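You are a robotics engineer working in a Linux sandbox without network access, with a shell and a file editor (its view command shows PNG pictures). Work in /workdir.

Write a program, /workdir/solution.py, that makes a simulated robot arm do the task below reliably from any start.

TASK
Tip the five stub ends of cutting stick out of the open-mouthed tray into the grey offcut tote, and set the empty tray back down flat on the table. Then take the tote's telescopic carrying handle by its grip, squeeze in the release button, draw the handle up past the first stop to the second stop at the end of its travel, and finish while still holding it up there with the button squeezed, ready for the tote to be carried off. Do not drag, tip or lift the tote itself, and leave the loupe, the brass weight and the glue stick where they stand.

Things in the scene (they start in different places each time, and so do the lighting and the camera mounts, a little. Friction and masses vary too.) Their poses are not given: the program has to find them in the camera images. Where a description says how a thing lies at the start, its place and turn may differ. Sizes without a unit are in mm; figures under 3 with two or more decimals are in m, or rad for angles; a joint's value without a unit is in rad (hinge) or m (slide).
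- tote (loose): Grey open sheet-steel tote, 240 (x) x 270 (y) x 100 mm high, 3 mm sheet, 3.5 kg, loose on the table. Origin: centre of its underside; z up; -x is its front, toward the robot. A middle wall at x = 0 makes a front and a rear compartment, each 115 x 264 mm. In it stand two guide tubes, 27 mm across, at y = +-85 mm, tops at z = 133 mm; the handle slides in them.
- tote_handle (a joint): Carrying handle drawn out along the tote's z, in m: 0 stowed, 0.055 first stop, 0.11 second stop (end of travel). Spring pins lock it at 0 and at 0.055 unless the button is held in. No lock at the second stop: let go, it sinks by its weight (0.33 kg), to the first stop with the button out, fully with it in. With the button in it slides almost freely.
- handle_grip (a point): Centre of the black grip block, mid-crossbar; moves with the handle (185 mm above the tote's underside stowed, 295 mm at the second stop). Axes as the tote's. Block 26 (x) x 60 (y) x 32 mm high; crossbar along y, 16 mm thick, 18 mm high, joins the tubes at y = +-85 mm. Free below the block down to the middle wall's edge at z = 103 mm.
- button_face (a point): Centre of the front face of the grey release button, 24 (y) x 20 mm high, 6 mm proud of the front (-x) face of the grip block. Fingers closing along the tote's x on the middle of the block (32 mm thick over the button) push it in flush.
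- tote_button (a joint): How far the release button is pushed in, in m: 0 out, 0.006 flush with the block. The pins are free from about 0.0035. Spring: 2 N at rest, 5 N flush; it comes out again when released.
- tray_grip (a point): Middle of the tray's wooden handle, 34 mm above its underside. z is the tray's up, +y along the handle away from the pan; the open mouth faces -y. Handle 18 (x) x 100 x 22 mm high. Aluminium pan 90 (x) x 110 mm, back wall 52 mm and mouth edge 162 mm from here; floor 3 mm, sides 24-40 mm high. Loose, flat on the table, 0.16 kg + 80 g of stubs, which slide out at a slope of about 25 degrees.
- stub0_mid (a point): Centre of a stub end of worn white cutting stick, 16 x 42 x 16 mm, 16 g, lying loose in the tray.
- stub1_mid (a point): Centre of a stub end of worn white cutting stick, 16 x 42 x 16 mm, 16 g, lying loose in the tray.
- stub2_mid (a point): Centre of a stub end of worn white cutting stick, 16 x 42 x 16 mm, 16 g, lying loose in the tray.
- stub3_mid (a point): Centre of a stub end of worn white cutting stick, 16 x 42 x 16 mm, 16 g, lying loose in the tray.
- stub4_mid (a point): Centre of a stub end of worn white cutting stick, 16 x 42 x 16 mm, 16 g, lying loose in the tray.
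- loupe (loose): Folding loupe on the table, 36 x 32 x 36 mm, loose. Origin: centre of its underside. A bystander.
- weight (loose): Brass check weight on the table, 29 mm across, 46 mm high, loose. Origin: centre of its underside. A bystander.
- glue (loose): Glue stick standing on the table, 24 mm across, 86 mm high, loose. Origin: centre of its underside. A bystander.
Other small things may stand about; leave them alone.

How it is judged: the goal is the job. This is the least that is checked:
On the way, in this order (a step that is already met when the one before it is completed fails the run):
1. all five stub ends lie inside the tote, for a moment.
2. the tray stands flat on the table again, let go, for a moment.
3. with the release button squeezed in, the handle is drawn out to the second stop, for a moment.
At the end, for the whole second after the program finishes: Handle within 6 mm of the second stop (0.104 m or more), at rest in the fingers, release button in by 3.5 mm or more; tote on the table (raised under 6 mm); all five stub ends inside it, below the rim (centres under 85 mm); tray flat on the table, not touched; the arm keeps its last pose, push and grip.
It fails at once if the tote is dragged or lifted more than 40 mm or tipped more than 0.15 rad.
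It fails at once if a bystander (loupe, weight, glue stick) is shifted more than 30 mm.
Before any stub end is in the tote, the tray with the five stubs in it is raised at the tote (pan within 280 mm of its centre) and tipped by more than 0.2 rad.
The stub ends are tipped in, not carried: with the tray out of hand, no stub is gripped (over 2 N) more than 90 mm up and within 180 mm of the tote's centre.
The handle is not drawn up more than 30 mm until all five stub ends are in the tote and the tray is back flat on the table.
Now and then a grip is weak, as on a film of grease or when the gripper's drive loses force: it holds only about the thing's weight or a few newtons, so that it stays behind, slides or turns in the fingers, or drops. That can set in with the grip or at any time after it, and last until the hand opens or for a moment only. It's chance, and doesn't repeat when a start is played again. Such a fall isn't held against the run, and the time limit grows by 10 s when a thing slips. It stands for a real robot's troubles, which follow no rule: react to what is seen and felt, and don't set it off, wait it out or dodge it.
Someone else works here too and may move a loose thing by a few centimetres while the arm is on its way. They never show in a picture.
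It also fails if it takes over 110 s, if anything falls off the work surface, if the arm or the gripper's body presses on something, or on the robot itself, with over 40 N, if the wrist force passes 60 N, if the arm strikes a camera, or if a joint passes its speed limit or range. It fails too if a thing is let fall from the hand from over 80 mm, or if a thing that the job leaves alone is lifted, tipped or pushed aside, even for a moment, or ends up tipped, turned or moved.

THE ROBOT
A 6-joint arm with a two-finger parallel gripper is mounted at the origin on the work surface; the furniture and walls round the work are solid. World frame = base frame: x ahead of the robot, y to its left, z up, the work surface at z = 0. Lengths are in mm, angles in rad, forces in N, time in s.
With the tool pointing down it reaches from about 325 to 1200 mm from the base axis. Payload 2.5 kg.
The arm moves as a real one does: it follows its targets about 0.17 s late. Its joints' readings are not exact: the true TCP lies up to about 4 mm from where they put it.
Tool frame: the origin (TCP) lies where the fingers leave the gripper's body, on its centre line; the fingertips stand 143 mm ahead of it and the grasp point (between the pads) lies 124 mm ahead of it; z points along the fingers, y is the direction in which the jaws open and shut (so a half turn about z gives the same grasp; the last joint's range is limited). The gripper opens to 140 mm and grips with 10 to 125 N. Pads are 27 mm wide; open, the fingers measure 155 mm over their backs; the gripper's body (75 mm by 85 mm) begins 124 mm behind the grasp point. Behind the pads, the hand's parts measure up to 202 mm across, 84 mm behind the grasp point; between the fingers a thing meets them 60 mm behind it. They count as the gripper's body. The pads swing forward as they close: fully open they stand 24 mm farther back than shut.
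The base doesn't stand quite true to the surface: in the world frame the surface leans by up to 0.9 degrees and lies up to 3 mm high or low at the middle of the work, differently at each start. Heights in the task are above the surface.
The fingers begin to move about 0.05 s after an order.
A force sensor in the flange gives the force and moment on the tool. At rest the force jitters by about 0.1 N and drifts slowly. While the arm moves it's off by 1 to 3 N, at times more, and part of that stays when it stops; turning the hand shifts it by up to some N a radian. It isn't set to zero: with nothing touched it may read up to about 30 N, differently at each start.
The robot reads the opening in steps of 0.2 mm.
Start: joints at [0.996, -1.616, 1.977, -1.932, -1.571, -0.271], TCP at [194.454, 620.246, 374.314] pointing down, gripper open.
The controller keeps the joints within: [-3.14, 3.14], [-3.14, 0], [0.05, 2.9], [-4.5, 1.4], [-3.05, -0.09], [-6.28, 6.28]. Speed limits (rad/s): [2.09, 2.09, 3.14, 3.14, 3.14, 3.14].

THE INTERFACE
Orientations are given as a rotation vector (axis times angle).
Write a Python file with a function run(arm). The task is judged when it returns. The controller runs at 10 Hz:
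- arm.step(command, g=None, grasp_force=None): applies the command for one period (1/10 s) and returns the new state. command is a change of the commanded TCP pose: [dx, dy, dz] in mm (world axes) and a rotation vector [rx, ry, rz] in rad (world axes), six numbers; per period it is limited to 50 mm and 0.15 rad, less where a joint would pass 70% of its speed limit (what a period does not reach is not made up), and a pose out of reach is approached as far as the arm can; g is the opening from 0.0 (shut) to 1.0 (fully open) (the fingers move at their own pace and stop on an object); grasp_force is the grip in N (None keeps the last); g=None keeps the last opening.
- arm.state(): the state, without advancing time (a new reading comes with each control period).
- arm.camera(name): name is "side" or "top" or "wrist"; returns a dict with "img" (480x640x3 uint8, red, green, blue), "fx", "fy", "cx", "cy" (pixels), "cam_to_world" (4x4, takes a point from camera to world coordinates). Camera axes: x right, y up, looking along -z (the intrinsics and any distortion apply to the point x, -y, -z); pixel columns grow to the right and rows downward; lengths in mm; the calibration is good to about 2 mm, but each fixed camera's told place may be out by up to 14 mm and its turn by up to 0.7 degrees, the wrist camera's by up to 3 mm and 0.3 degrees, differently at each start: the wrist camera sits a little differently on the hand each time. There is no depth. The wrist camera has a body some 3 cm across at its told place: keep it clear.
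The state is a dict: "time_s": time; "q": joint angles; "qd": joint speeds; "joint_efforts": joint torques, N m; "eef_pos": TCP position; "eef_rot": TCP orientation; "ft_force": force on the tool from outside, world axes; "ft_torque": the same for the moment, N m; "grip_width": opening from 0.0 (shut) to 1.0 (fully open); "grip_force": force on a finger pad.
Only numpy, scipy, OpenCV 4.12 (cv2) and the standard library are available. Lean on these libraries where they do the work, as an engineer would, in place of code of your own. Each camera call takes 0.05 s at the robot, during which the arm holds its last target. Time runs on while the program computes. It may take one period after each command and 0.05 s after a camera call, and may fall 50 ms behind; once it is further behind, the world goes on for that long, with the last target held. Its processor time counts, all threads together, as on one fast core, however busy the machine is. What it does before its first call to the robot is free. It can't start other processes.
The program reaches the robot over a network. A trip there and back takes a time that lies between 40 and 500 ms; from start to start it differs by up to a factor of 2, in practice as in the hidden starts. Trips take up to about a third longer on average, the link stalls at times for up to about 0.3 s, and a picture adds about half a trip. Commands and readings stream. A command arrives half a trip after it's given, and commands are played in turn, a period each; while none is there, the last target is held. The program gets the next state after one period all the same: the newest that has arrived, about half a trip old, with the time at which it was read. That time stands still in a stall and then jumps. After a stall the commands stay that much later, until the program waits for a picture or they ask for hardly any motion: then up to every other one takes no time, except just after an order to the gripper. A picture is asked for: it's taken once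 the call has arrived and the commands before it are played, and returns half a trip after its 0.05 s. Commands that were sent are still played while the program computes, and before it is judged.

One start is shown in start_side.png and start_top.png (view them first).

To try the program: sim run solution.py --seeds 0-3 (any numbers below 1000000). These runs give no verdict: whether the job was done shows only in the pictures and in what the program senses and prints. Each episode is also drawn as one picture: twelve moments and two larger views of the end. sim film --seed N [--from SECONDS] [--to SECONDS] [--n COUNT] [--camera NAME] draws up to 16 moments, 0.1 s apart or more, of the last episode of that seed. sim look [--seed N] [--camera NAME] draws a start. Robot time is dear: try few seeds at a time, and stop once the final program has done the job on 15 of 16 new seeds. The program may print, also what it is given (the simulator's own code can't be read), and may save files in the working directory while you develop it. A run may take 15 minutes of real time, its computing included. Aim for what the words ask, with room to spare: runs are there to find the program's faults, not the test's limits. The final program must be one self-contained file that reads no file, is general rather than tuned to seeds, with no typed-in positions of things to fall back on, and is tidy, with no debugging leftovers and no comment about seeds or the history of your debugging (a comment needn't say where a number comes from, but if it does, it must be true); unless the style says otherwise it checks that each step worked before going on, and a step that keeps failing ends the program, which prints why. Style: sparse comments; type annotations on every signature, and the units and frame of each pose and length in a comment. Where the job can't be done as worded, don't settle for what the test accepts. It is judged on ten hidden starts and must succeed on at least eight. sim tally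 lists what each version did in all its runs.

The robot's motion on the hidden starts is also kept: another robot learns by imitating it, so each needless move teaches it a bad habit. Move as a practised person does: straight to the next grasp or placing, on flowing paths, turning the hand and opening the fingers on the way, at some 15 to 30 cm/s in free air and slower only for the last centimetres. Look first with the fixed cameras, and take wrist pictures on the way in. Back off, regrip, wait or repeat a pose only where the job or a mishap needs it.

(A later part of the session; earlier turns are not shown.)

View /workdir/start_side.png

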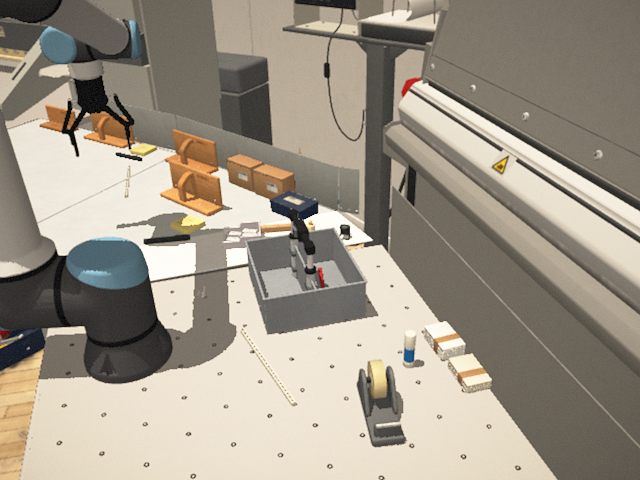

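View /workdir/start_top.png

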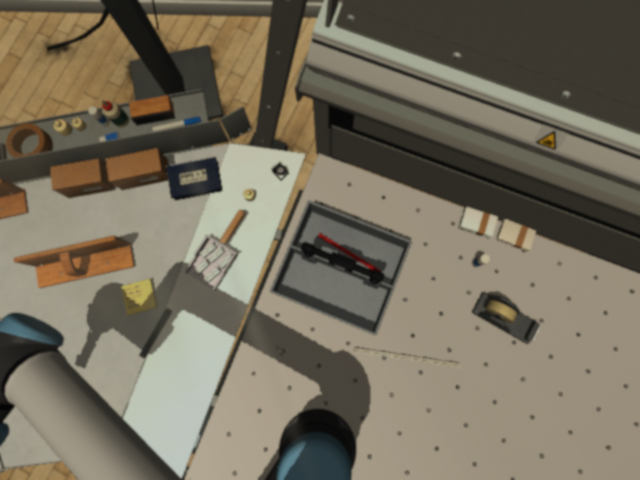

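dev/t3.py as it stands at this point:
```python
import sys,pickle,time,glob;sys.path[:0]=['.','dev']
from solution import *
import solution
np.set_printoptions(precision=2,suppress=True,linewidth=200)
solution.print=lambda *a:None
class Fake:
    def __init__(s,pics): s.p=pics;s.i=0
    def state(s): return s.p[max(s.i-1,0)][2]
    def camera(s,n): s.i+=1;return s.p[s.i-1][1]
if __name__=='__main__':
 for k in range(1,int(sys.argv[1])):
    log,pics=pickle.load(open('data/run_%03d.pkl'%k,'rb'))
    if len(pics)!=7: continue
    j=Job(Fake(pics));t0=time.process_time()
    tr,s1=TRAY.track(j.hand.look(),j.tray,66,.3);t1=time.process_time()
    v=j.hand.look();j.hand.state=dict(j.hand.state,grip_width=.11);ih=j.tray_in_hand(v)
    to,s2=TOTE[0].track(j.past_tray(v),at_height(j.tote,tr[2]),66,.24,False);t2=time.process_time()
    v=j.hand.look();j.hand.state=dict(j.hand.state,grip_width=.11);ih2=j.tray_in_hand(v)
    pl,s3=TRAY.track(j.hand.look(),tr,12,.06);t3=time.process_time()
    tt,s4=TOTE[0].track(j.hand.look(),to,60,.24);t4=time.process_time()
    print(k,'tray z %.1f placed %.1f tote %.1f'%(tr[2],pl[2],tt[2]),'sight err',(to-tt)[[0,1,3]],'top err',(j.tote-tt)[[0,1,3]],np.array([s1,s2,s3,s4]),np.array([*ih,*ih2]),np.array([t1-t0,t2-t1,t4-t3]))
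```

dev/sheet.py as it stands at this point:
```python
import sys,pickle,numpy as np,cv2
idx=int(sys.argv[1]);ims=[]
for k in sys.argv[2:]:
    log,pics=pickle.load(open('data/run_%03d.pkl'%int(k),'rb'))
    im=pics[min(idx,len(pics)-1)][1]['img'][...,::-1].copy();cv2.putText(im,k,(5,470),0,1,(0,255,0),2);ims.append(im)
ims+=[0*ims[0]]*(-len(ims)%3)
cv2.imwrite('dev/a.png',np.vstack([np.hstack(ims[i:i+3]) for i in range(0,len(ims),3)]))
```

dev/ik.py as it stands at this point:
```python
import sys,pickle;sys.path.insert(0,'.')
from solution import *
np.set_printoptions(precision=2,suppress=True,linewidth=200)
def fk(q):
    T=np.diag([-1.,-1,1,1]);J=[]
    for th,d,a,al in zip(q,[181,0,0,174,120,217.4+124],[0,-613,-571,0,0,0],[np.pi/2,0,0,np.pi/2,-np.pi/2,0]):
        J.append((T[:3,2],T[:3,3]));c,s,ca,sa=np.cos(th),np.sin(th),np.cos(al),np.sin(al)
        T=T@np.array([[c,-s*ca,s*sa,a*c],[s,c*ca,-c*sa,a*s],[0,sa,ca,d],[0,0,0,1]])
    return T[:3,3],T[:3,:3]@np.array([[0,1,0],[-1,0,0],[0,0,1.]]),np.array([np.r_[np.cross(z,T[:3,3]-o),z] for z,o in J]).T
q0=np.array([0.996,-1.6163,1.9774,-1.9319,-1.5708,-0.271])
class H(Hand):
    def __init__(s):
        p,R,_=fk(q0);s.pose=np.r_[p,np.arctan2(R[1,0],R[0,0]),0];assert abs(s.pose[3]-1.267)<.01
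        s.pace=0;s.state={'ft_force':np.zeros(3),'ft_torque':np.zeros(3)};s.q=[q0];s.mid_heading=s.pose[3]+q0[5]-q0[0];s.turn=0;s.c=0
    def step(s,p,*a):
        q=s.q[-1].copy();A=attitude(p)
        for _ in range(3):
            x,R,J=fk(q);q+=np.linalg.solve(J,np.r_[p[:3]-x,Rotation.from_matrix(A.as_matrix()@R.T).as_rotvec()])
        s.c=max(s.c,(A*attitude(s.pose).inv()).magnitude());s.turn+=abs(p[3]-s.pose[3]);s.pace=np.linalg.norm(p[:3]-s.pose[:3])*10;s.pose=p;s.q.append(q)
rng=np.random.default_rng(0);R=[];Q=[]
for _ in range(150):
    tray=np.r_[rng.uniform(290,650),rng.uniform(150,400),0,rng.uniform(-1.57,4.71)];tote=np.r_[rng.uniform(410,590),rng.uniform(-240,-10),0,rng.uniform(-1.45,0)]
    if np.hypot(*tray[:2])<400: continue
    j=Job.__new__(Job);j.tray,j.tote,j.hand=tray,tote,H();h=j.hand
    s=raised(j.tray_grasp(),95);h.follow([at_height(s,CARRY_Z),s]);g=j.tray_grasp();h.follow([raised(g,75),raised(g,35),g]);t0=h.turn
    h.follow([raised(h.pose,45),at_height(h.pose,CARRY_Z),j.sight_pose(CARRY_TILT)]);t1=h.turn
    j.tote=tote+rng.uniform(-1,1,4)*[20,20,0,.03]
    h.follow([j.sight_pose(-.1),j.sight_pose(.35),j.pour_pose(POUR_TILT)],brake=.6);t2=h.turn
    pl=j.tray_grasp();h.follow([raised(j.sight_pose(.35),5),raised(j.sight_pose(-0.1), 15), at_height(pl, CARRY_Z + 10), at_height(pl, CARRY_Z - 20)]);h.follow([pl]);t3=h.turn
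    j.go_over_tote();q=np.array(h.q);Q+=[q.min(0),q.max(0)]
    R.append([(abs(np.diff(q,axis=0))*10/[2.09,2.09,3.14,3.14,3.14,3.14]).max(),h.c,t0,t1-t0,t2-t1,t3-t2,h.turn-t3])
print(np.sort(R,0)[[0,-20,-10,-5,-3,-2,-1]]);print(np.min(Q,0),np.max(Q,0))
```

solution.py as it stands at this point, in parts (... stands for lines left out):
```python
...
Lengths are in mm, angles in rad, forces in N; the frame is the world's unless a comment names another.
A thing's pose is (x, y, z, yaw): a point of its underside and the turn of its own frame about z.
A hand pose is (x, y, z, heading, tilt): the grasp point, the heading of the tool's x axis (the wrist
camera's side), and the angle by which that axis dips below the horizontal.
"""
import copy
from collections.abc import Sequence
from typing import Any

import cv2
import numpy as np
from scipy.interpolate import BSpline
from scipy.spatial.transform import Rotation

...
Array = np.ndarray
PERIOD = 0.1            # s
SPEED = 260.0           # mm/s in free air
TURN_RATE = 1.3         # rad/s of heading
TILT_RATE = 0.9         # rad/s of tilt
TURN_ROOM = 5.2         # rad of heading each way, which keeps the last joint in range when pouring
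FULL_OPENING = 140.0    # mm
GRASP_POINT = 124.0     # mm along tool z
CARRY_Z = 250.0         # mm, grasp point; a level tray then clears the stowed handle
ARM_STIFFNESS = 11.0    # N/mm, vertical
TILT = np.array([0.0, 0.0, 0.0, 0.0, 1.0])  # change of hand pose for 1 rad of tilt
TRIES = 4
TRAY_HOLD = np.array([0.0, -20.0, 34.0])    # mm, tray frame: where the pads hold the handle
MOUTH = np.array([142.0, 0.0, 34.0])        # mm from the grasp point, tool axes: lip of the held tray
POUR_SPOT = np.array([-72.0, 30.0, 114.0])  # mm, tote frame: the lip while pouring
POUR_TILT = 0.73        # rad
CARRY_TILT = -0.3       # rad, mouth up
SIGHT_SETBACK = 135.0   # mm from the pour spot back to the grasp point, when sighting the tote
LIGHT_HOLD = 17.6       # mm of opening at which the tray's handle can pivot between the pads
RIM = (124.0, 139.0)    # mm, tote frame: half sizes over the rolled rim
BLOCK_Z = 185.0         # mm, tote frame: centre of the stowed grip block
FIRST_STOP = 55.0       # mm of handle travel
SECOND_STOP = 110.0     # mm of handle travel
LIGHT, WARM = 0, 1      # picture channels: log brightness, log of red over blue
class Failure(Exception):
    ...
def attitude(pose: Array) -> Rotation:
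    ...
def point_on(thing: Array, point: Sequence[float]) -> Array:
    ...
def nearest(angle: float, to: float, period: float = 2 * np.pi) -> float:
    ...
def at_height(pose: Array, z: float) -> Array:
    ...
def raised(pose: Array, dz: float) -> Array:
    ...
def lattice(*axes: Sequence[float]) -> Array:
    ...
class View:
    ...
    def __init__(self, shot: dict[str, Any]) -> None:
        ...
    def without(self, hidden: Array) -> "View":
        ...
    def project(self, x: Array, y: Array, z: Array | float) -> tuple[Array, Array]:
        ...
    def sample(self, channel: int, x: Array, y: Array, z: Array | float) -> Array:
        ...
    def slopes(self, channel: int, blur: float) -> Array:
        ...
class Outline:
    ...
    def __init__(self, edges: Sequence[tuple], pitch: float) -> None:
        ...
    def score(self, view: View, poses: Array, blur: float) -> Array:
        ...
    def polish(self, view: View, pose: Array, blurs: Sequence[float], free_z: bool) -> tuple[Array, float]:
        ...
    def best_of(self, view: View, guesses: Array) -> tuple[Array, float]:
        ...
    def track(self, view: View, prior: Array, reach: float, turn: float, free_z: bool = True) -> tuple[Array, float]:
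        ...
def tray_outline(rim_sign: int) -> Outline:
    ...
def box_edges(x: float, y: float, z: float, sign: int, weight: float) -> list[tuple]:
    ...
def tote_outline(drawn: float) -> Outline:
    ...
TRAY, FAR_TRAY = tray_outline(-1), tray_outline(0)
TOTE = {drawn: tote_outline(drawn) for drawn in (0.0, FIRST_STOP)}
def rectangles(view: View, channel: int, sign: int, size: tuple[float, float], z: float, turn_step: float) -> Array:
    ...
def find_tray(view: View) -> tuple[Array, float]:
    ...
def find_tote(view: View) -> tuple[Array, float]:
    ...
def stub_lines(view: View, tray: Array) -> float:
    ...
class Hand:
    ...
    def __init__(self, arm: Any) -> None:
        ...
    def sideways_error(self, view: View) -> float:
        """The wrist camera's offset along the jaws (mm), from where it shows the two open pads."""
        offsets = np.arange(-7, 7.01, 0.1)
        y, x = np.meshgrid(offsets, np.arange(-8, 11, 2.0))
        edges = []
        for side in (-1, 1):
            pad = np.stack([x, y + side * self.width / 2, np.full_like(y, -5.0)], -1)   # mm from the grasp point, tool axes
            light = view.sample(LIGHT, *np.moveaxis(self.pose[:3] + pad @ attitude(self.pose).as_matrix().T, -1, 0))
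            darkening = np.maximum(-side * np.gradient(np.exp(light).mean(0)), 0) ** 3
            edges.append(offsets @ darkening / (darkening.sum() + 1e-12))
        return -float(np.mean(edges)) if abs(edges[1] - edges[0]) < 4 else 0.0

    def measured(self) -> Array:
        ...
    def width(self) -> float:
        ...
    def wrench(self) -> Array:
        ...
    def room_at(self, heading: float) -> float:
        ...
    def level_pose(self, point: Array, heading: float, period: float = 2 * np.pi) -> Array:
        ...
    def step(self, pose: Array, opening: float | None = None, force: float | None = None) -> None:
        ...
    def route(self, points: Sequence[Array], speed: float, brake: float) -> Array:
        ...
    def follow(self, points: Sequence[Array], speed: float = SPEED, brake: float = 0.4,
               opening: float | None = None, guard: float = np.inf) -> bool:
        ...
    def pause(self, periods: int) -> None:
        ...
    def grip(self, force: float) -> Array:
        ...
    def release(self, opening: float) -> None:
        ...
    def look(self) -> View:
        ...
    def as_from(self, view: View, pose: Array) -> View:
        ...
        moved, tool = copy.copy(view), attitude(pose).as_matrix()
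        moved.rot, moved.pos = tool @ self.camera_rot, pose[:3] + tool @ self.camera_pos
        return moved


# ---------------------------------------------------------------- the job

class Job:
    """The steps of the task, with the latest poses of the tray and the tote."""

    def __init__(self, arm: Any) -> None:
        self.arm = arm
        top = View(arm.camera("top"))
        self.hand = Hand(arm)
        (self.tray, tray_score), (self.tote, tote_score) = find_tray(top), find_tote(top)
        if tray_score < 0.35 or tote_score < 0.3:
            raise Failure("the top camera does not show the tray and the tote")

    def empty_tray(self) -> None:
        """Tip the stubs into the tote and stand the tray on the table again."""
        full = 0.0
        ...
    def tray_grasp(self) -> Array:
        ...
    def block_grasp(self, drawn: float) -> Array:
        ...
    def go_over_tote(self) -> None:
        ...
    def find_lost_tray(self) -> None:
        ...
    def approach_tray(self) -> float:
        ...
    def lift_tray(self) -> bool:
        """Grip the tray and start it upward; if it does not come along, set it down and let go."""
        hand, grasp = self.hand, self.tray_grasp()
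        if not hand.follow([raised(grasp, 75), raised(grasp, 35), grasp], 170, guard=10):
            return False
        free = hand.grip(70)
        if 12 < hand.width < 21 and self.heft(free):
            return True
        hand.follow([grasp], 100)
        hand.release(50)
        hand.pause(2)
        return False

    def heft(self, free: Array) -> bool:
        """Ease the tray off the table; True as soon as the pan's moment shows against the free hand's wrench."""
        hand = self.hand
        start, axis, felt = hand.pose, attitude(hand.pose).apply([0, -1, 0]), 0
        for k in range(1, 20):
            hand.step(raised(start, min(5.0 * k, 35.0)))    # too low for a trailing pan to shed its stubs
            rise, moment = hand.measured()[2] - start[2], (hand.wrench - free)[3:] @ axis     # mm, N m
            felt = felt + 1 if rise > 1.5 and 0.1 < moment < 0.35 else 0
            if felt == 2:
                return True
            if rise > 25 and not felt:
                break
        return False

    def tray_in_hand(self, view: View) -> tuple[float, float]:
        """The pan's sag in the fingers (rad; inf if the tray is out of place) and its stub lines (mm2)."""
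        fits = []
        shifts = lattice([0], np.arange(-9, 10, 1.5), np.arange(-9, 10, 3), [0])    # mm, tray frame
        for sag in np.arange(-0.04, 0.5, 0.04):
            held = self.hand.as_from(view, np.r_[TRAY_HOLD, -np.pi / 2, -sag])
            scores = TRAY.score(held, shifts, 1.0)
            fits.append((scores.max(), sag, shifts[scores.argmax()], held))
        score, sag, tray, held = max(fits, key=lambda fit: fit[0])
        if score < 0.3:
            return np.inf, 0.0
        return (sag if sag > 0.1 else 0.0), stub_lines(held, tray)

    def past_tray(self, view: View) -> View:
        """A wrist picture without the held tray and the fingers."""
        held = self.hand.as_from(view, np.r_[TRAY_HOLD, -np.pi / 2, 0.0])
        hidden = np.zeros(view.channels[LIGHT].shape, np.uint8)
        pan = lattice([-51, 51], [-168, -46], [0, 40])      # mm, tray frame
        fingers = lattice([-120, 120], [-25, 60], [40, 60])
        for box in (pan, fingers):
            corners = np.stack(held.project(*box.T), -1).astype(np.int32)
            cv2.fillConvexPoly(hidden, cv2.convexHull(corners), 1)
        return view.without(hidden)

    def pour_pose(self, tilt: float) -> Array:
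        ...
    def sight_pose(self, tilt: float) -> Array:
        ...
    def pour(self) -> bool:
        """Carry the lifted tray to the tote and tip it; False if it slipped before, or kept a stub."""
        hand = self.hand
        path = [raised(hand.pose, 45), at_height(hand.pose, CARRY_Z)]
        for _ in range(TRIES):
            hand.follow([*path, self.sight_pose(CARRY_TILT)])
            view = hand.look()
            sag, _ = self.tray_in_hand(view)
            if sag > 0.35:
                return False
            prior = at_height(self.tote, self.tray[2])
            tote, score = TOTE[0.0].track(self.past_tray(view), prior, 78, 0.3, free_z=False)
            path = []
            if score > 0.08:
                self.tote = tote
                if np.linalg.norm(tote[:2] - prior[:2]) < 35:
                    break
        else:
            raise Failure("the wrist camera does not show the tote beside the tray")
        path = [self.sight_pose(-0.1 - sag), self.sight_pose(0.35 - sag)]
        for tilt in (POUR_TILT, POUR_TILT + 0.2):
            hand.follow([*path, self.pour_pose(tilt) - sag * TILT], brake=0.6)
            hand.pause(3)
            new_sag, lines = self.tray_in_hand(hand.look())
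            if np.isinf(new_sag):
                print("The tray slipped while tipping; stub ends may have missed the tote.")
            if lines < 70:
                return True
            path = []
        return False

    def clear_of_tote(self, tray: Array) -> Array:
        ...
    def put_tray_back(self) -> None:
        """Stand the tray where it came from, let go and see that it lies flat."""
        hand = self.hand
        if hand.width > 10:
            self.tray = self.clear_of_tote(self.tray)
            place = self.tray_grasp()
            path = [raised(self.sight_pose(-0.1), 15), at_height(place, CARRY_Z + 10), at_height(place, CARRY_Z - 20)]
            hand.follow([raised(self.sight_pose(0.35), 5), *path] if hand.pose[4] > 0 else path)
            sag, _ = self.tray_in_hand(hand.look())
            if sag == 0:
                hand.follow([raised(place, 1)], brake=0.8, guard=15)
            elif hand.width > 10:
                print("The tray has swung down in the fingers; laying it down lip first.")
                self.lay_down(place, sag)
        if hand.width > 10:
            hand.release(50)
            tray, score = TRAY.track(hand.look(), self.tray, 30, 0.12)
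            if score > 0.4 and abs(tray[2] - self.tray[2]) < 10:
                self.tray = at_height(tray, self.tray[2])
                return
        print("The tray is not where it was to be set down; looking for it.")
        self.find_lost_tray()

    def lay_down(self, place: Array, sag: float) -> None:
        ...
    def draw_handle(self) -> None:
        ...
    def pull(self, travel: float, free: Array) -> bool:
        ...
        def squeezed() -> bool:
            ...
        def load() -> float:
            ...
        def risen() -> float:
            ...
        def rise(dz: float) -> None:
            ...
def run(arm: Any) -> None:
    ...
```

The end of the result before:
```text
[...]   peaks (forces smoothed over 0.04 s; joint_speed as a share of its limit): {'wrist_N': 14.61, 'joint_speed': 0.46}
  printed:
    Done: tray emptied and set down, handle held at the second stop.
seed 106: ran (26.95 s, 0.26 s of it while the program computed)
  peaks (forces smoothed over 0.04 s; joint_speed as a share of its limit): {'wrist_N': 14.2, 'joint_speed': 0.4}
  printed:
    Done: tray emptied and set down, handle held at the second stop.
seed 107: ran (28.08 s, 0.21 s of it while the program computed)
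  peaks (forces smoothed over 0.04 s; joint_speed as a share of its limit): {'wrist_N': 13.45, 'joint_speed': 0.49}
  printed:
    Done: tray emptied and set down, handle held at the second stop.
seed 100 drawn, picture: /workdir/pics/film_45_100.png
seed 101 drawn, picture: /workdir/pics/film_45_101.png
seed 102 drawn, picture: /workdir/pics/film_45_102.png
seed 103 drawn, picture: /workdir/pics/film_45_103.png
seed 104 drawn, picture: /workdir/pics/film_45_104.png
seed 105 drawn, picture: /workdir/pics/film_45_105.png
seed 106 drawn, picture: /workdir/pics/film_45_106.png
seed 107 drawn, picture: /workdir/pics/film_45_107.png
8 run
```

```bash
cd /workdir; sim run solution.py --seeds 108-115 | grep -v drawn; python3 - <<'E'
import cv2,glob,numpy as np
for name,r in(('a',range(100,108)),('b',range(108,116))):
    o=[cv2.resize(cv2.imread(sorted(glob.glob(f'pics/film_*_{s}.png'))[-1])[675:],None,fx=.82,fy=.82,interpolation=cv2.INTER_AREA) for s in r]
    cv2.imwrite(f'dev/{name}.png',np.vstack([np.hstack(o[i:i+2]) for i in range(0,8,2)]))
E
```

View /workdir/dev/a.png

View /workdir/dev/b.png

```text
seed 108: ran (28.71 s, 0.26 s of it while the program computed)
  peaks (forces smoothed over 0.04 s; joint_speed as a share of its limit): {'wrist_N': 14.78, 'joint_speed': 0.43}
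  printed:
    Done: tray emptied and set down, handle held at the second stop.
seed 109: ran (24.62 s, 0.28 s of it while the program computed)
  peaks (forces smoothed over 0.04 s; joint_speed as a share of its limit): {'wrist_N': 15.22, 'joint_speed': 0.41}
  printed:
    Done: tray emptied and set down, handle held at the second stop.
seed 110: stopped at 7.57 s: the force at the wrist passed 60 N (7.57 s, 0.06 s of it while the program computed)
  peaks (forces smoothed over 0.04 s; joint_speed as a share of its limit): {'wrist_N': 71.69, 'joint_speed': 0.44}
seed 111: ran (23.89 s, 0.28 s of it while the program computed)
  peaks (forces smoothed over 0.04 s; joint_speed as a share of its limit): {'wrist_N': 12.91, 'joint_speed': 0.49}
  printed:
    Done: tray emptied and set down, handle held at the second stop.
seed 112: ran (25.63 s, 0.19 s of it while the program computed)
  peaks (forces smoothed over 0.04 s; joint_speed as a share of its limit): {'wrist_N': 22.65, 'joint_speed': 0.47}
  printed:
    Done: tray emptied and set down, handle held at the second stop.
seed 113: ran (27.22 s, 0.18 s of it while the program computed)
  peaks (forces smoothed over 0.04 s; joint_speed as a share of its limit): {'wrist_N': 12.61, 'joint_speed': 0.5}
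  printed:
    Done: tray emptied and set down, handle held at the second stop.
seed 114: ran (25.31 s, 0.18 s of it while the program computed)
  peaks (forces smoothed over 0.04 s; joint_speed as a share of its limit): {'wrist_N': 15.24, 'joint_speed': 0.51}
  printed:
    Done: tray emptied and set down, handle held at the second stop.
seed 115: ran (24.8 s, 0.17 s of it while the program computed)
  peaks (forces smoothed over 0.04 s; joint_speed as a share of its limit): {'wrist_N': 14.16, 'joint_speed': 0.32}
  printed:
    Done: tray emptied and set down, handle held at the second stop.
8 run
```

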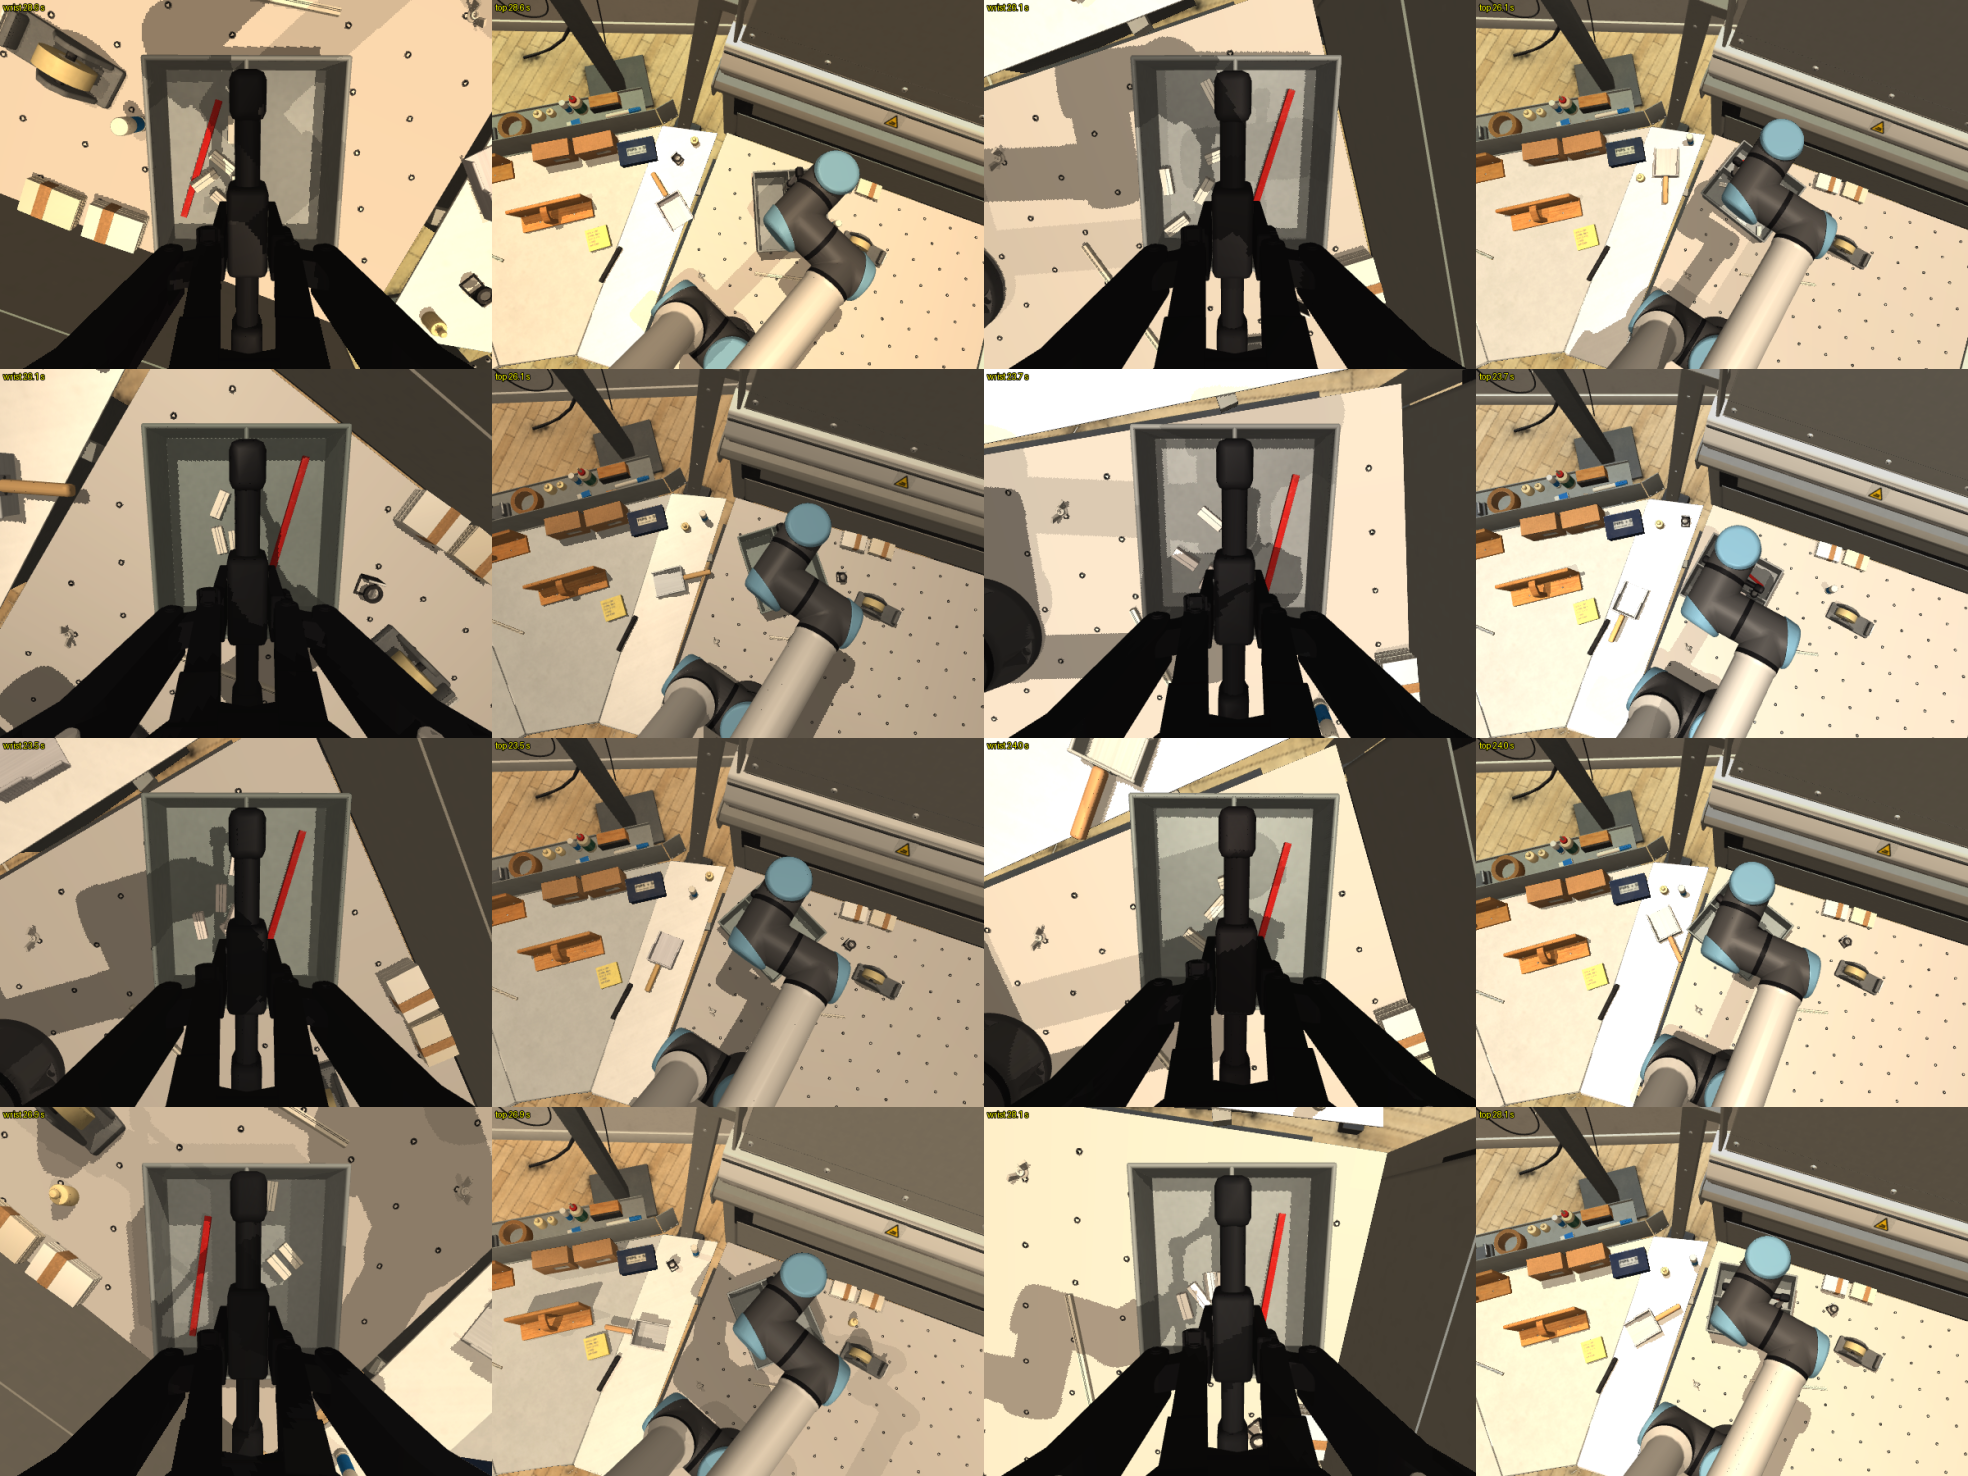

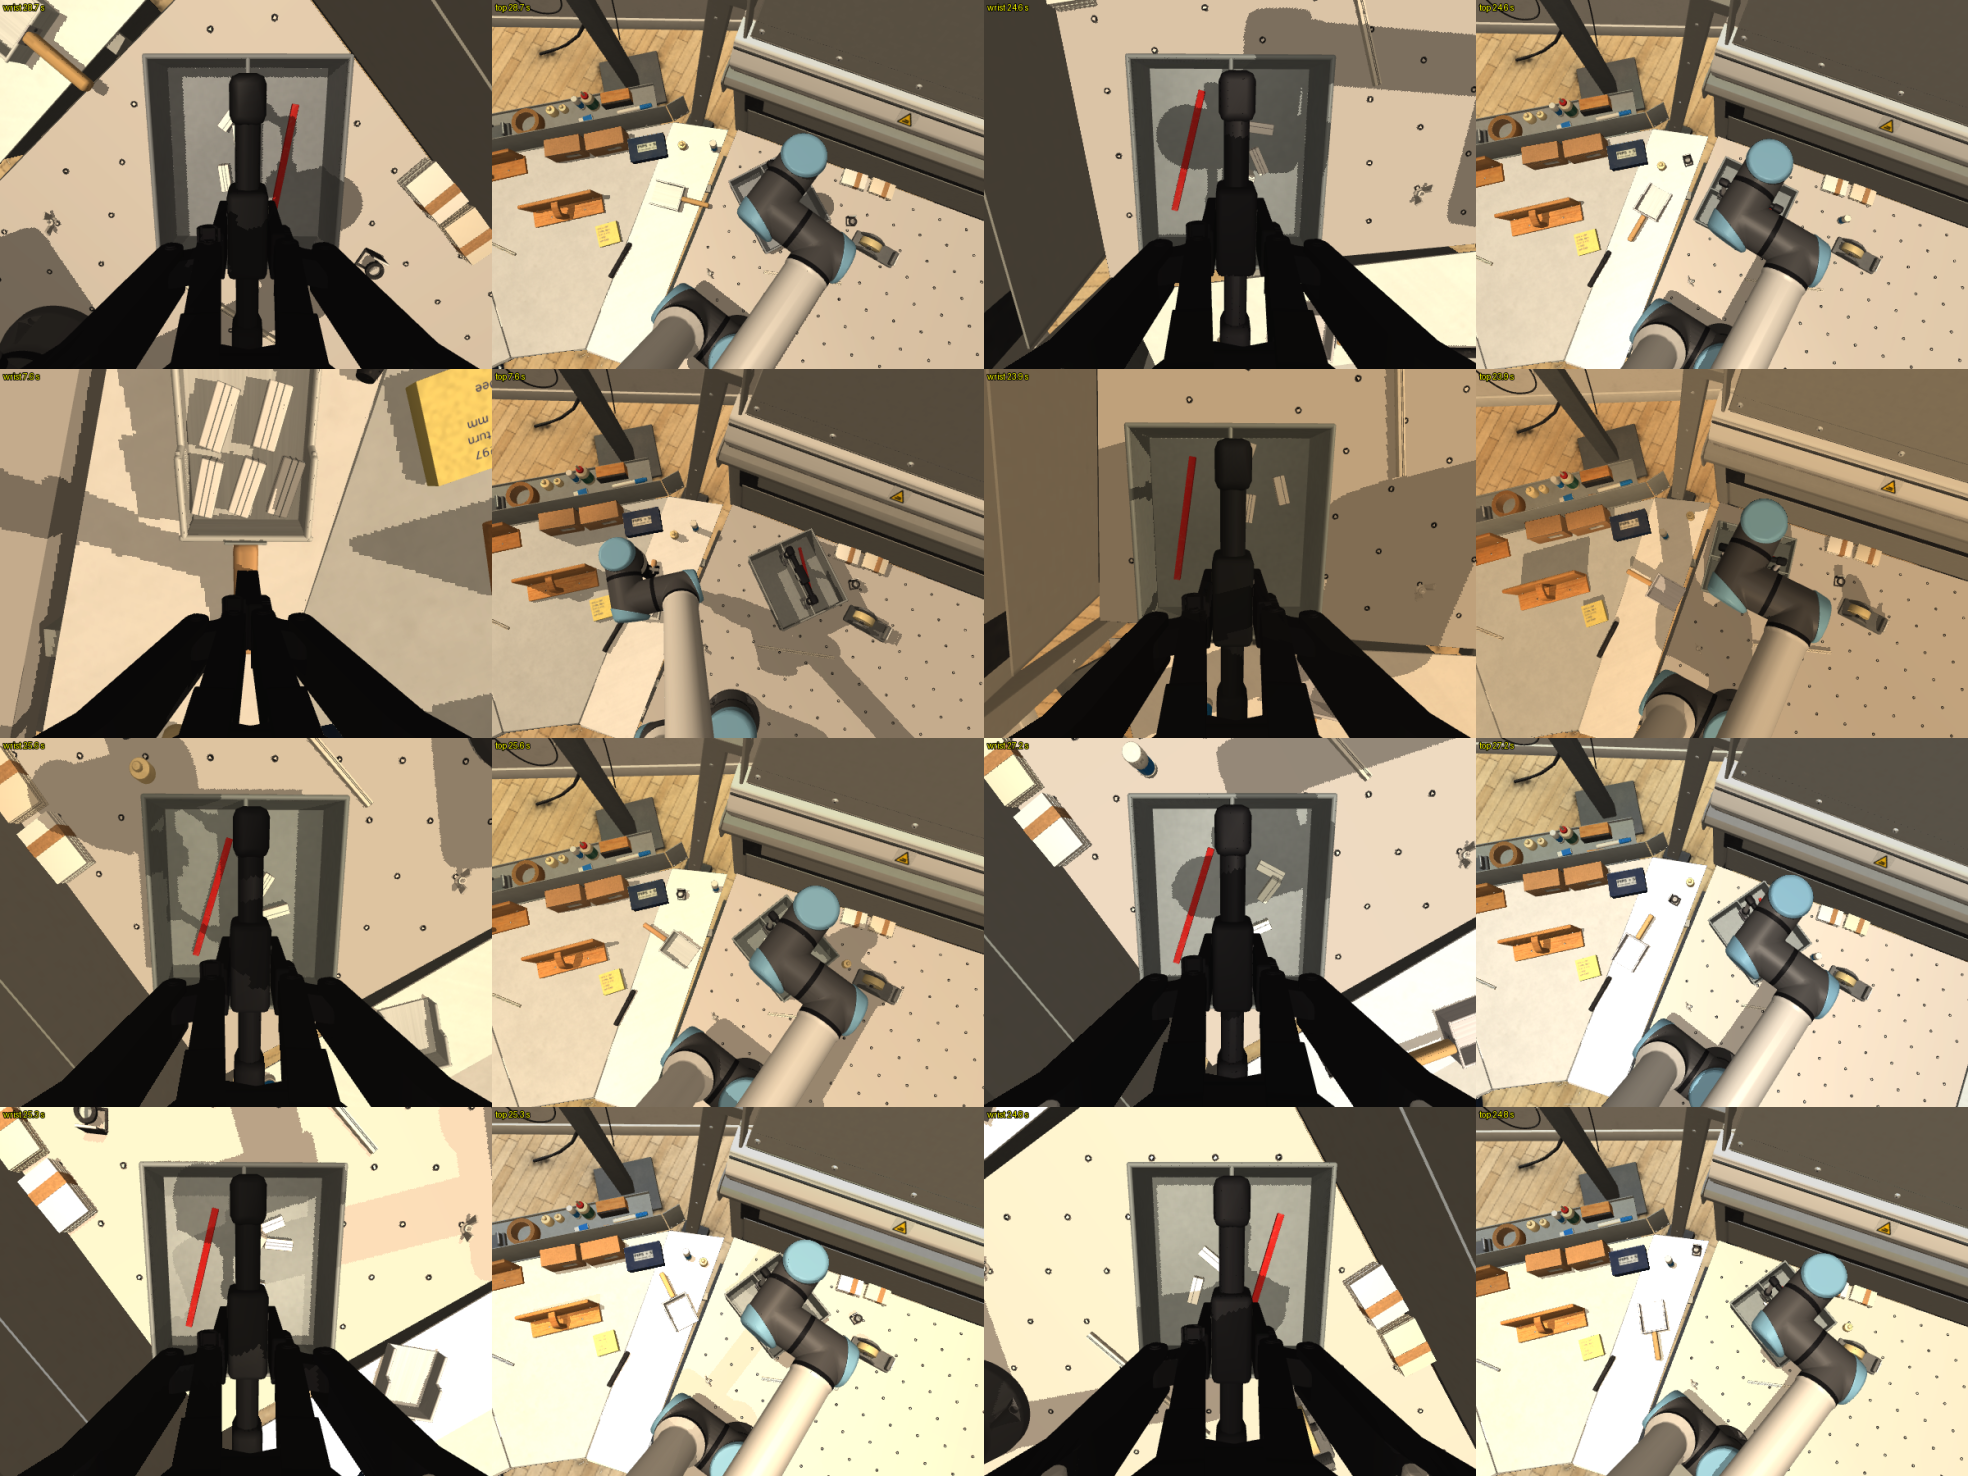

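```bash
cd /workdir; sim film --seed 110 --from 5.3 --to 7.55 --n 12 --camera wrist
```

```bash
cd /workdir; sim film --seed 100 --from 7 --to 19 --n 12 --camera side; ls -t pics | head -3
```

```text
picture: /workdir/pics/part_1_110.png
```

```text
picture: /workdir/pics/part_2_100.png
part_2_100.png
part_1_110.png
film_53_115.png
```

View /workdir/pics/part_1_110.png

View /workdir/pics/part_2_100.png

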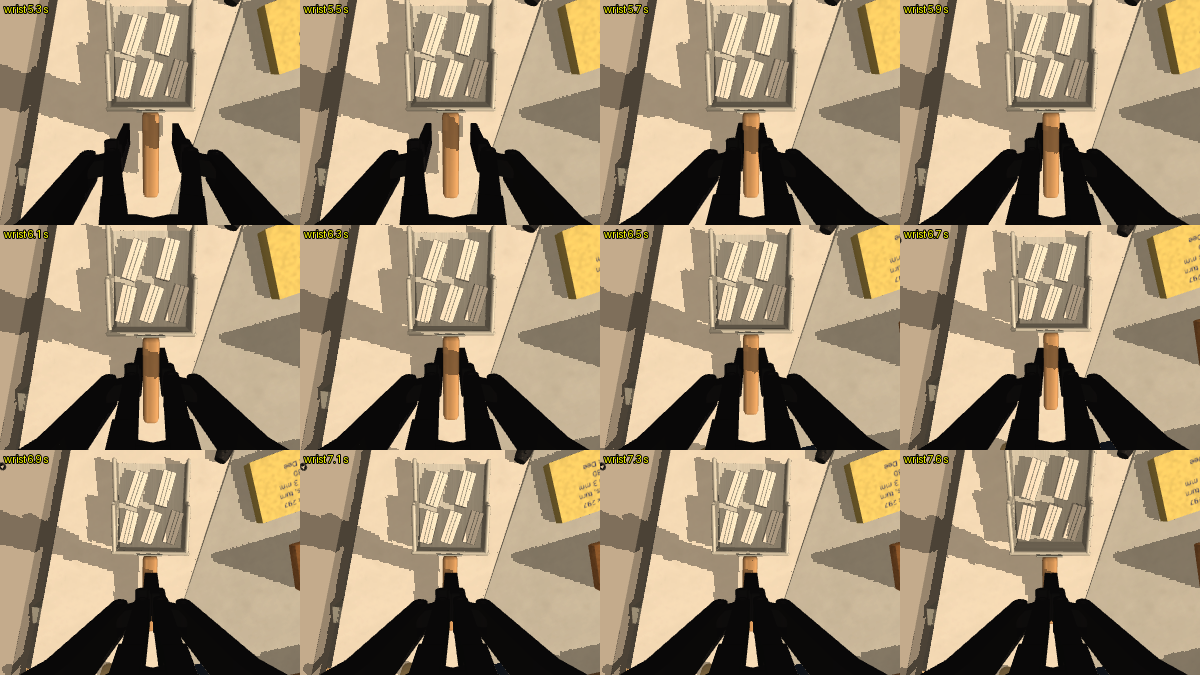

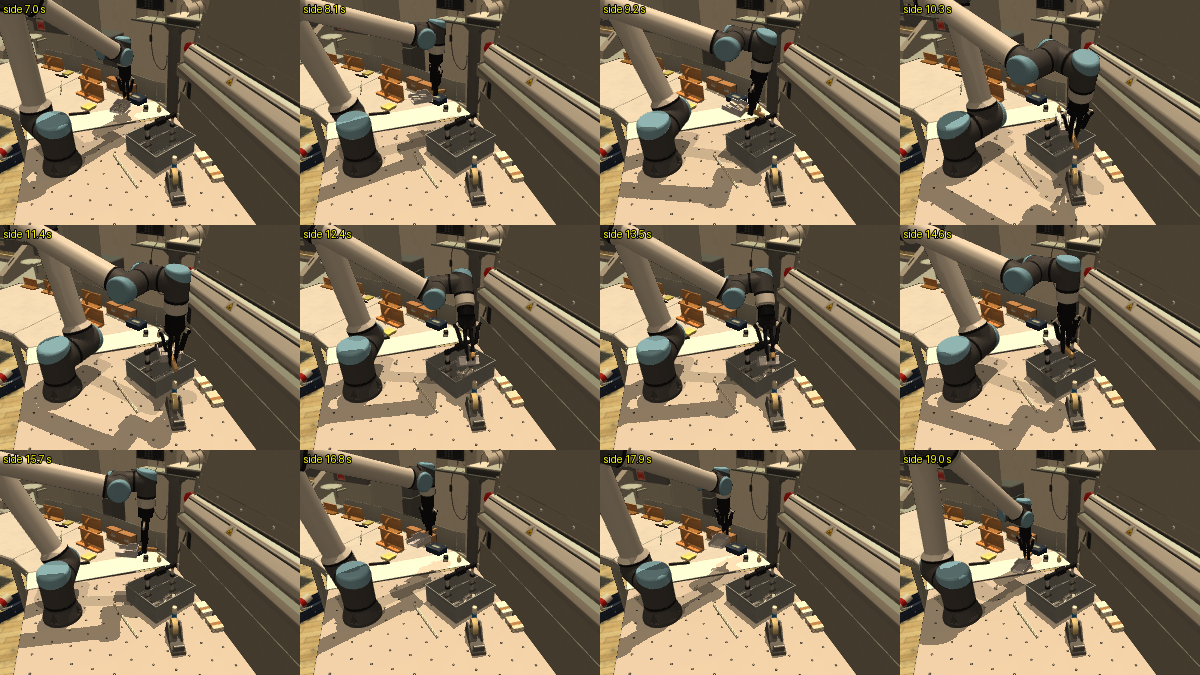

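```bash
cd /workdir; cp solution.py dev/v2.py; python3 - <<'E'
s=open('solution.py').read()
def rep(a,b):
    global s
    assert s.count(a)==1,a
    s=s.replace(a,b)
def between(a,b,new):
    global s
    i=s.index(a);j=s.index(b,i) if b else len(s);s=s[:i]+new+s[j:]
rep("from typing import Any","from typing import Any, NamedTuple")
rep('''            pad = np.stack([x, y + side * self.width / 2, np.full_like(y, -5.0)], -1)   # mm from the grasp point, tool axes
''','''            # the pad's tip, mm from the grasp point in tool axes
            pad = np.stack([x, y + side * self.width / 2, np.full_like(y, -5.0)], -1)
''')
rep('''class Job:
''','''class Hold(NamedTuple):
    """How the tray sits in the fingers."""
    sag: float      # rad by which the pan has swung down; inf if the tray is out of place altogether
    drop: float     # mm along tool z by which it has clearly slid down
    lines: float    # mm2 of stub lines in the pan


class Job:
''')
rep('''            raise Failure("the top camera does not show the tray and the tote")
''','''            raise Failure("the top camera does not show the tray and the tote")
        # The outline fits either way round: the front is the side toward the robot and the tray.
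        rearward = self.tote[:2] - self.tray[:2] / 2
        self.tote[3] = nearest(self.tote[3], np.arctan2(rearward[1], rearward[0]), np.pi)
''')
rep("if it does not come along, set it down and let go.","if it does not come along, let go.")
rep('''        hand.follow([grasp], 100)
        hand.release(50)
        hand.pause(2)
''','''        hand.step(hand.pose, 50)    # open where it is: the fingers may have slid off and shut above the handle
        hand.pause(2)
''')
rep("            if rise > 25 and not felt:\n","            if (rise > 5 and moment < 0.07) or (rise > 25 and not felt):\n")
between("    def tray_in_hand(","    def past_tray(",'''    def tray_in_hand(self, view: View) -> Hold:
        fits = []
        shifts = lattice([0], np.arange(-9, 10, 1.5), np.arange(-16, 10, 2), [0])    # mm, tray frame
        for sag in np.arange(-0.04, 0.5, 0.04):
            held = self.hand.as_from(view, np.r_[TRAY_HOLD, -np.pi / 2, -sag])
            scores = TRAY.score(held, shifts, 1.0)
            fits.append((scores.max(), sag, shifts[scores.argmax()], held))
        score, sag, tray, held = max(fits, key=lambda fit: fit[0])
        if score < 0.3:
            return Hold(np.inf, 0.0, 0.0)
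        drop = -tray[2] + 87 * min(sag, 0.0)    # a rise of the pan, 87 mm from the pads, only offsets a drop
        return Hold(sag if sag > 0.1 else 0.0, max(drop - 3, 0.0), stub_lines(held, tray))

''')
rep('''            sag, _ = self.tray_in_hand(view)
''','''            sag, drop, _ = self.tray_in_hand(view)
''')
rep("self.pour_pose(tilt) - sag * TILT]","raised(self.pour_pose(tilt), drop) - sag * TILT]")
rep('''            new_sag, lines = self.tray_in_hand(hand.look())
            if np.isinf(new_sag):''','''            hold = self.tray_in_hand(hand.look())
            if np.isinf(hold.sag):''')
rep("            if lines < 70:","            if hold.lines < 70:")
rep('''            sag, _ = self.tray_in_hand(hand.look())
''','''            sag, drop, _ = self.tray_in_hand(hand.look())
''')
rep("[raised(place, 1)], brake=0.8","[raised(place, 1 + drop)], brake=0.8")
rep("# a rise of the pan, 87 mm from the pads, only offsets a drop","# a fitted rise of the pan, 87 mm out, cancels a drop")
open('solution.py','w').write(s)
E
awk 'length>120' solution.py
cat > dev/t7.py <<'E'
import sys;sys.path[:0]=['.','dev']
from t3 import *
for k in list(range(1,19))+[27,29,31,32,33,20,21,23,24]:
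    log,pics=pickle.load(open('data/run_%03d.pkl'%k,'rb'));j=Job(Fake(pics));t=time.process_time()
    print(k,j.tote[3].round(2),[np.array(j.tray_in_hand(View(p[1]))) for p in pics[3:(5 if k<22 else 6)]],'%.2f'%(time.process_time()-t))
E
python3 dev/t7.py; sed -i 's/rng.uniform(-1.45,0)/rng.uniform(-1.75,.15)/' dev/ik.py; python3 dev/ik.py
```

```text
1 -0.24 [array([  0.  ,   0.  , 977.75]), array([0., 0., 0.])] 0.04
2 -1.13 [array([   0.  ,    0.  , 1209.25]), array([0., 0., 0.])] 0.04
3 -0.52 [array([  0.,   0., 850.]), array([0., 0., 0.])] 0.03
4 -0.66 [array([   0. ,    0. , 1073.5]), array([0., 0., 0.])] 0.03
5 -0.83 [array([  0.,   0., 896.]), array([0., 0., 0.])] 0.03
6 -0.57 [array([  0. ,   0. , 931.5]), array([0., 0., 0.])] 0.03
7 -0.85 [array([  0.  ,   0.  , 987.25]), array([0., 0., 0.])] 0.03
8 -0.78 [array([  0.  ,   0.  , 820.75]), array([0., 0., 0.])] 0.03
9 -0.57 [array([  0.,   0., 755.]), array([0., 0., 0.])] 0.04
10 -0.35 [array([  0.,   0., 891.]), array([0., 0., 0.])] 0.03
11 -0.52 [array([   0.  ,    0.  , 1054.75]), array([0., 0., 0.])] 0.03
12 -0.88 [array([   0.  ,    0.  , 1039.25]), array([0., 0., 0.])] 0.03
13 -0.93 [array([  0.  ,   0.  , 833.75]), array([0., 0., 0.])] 0.03
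14 -0.84 [array([  0.  ,   0.  , 957.25]), array([0., 0., 0.])] 0.04
15 -0.12 [array([  0.  ,   1.52, 769.5 ]), array([0., 1., 0.])] 0.04
16 -0.93 [array([  0. ,   0. , 918.5]), array([0., 0., 0.])] 0.04
17 -0.28 [array([  0.  ,   0.  , 868.75]), array([0., 0., 0.])] 0.04
18 -0.8 [array([   0.  ,    0.  , 1013.25]), array([0., 0., 0.])] 0.04
27 -0.83 [array([  0. ,   1. , 931.5]), array([0., 0., 0.]), array([0., 0., 0.])] 0.05
29 -0.35 [array([  0.,   1., 877.]), array([  0.,   1., 892.]), array([0., 0., 0.])] 0.05
31 -0.24 [array([   0.,    0., 1003.]), array([0., 0., 0.]), array([0., 1., 0.])] 0.05
32 -0.78 [array([  0.  ,   0.  , 810.75]), array([0., 0., 0.]), array([0., 0., 0.])] 0.05
33 -0.57 [array([  0.  ,   0.  , 738.75]), array([0., 0., 0.]), array([0., 0., 0.])] 0.05
20 -0.52 [array([inf,  0.,  0.]), array([inf,  0.,  0.])] 0.04
21 -0.66 [array([   0.  ,    0.  , 1106.25]), array([inf,  0.,  0.])] 0.03
23 -0.66 [array([   0. ,    0. , 1034.5]), array([0., 0., 0.]), array([inf,  0.,  0.])] 0.05
24 -0.57 [array([  0.  ,   0.  , 930.25]), array([0., 0., 0.]), array([inf,  0.,  0.])] 0.05
[[0.3  0.09 0.02 0.05 0.   0.06 0.02]
 [0.54 0.13 2.48 2.73 0.03 2.68 1.36]
 [0.57 0.13 2.8  3.   0.03 2.93 1.44]
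 [0.6  0.13 2.99 3.3  0.08 3.   1.48]
 [0.62 0.13 3.04 4.47 0.15 3.05 1.51]
 [0.64 0.13 3.07 4.83 0.17 3.06 1.52]
 [0.66 0.13 3.09 5.05 0.52 3.1  1.54]]
[-1.04 -2.62  1.76 -2.39 -1.87 -6.06] [ 1.   -1.22  2.64 -1.17 -0.84  4.35]
```

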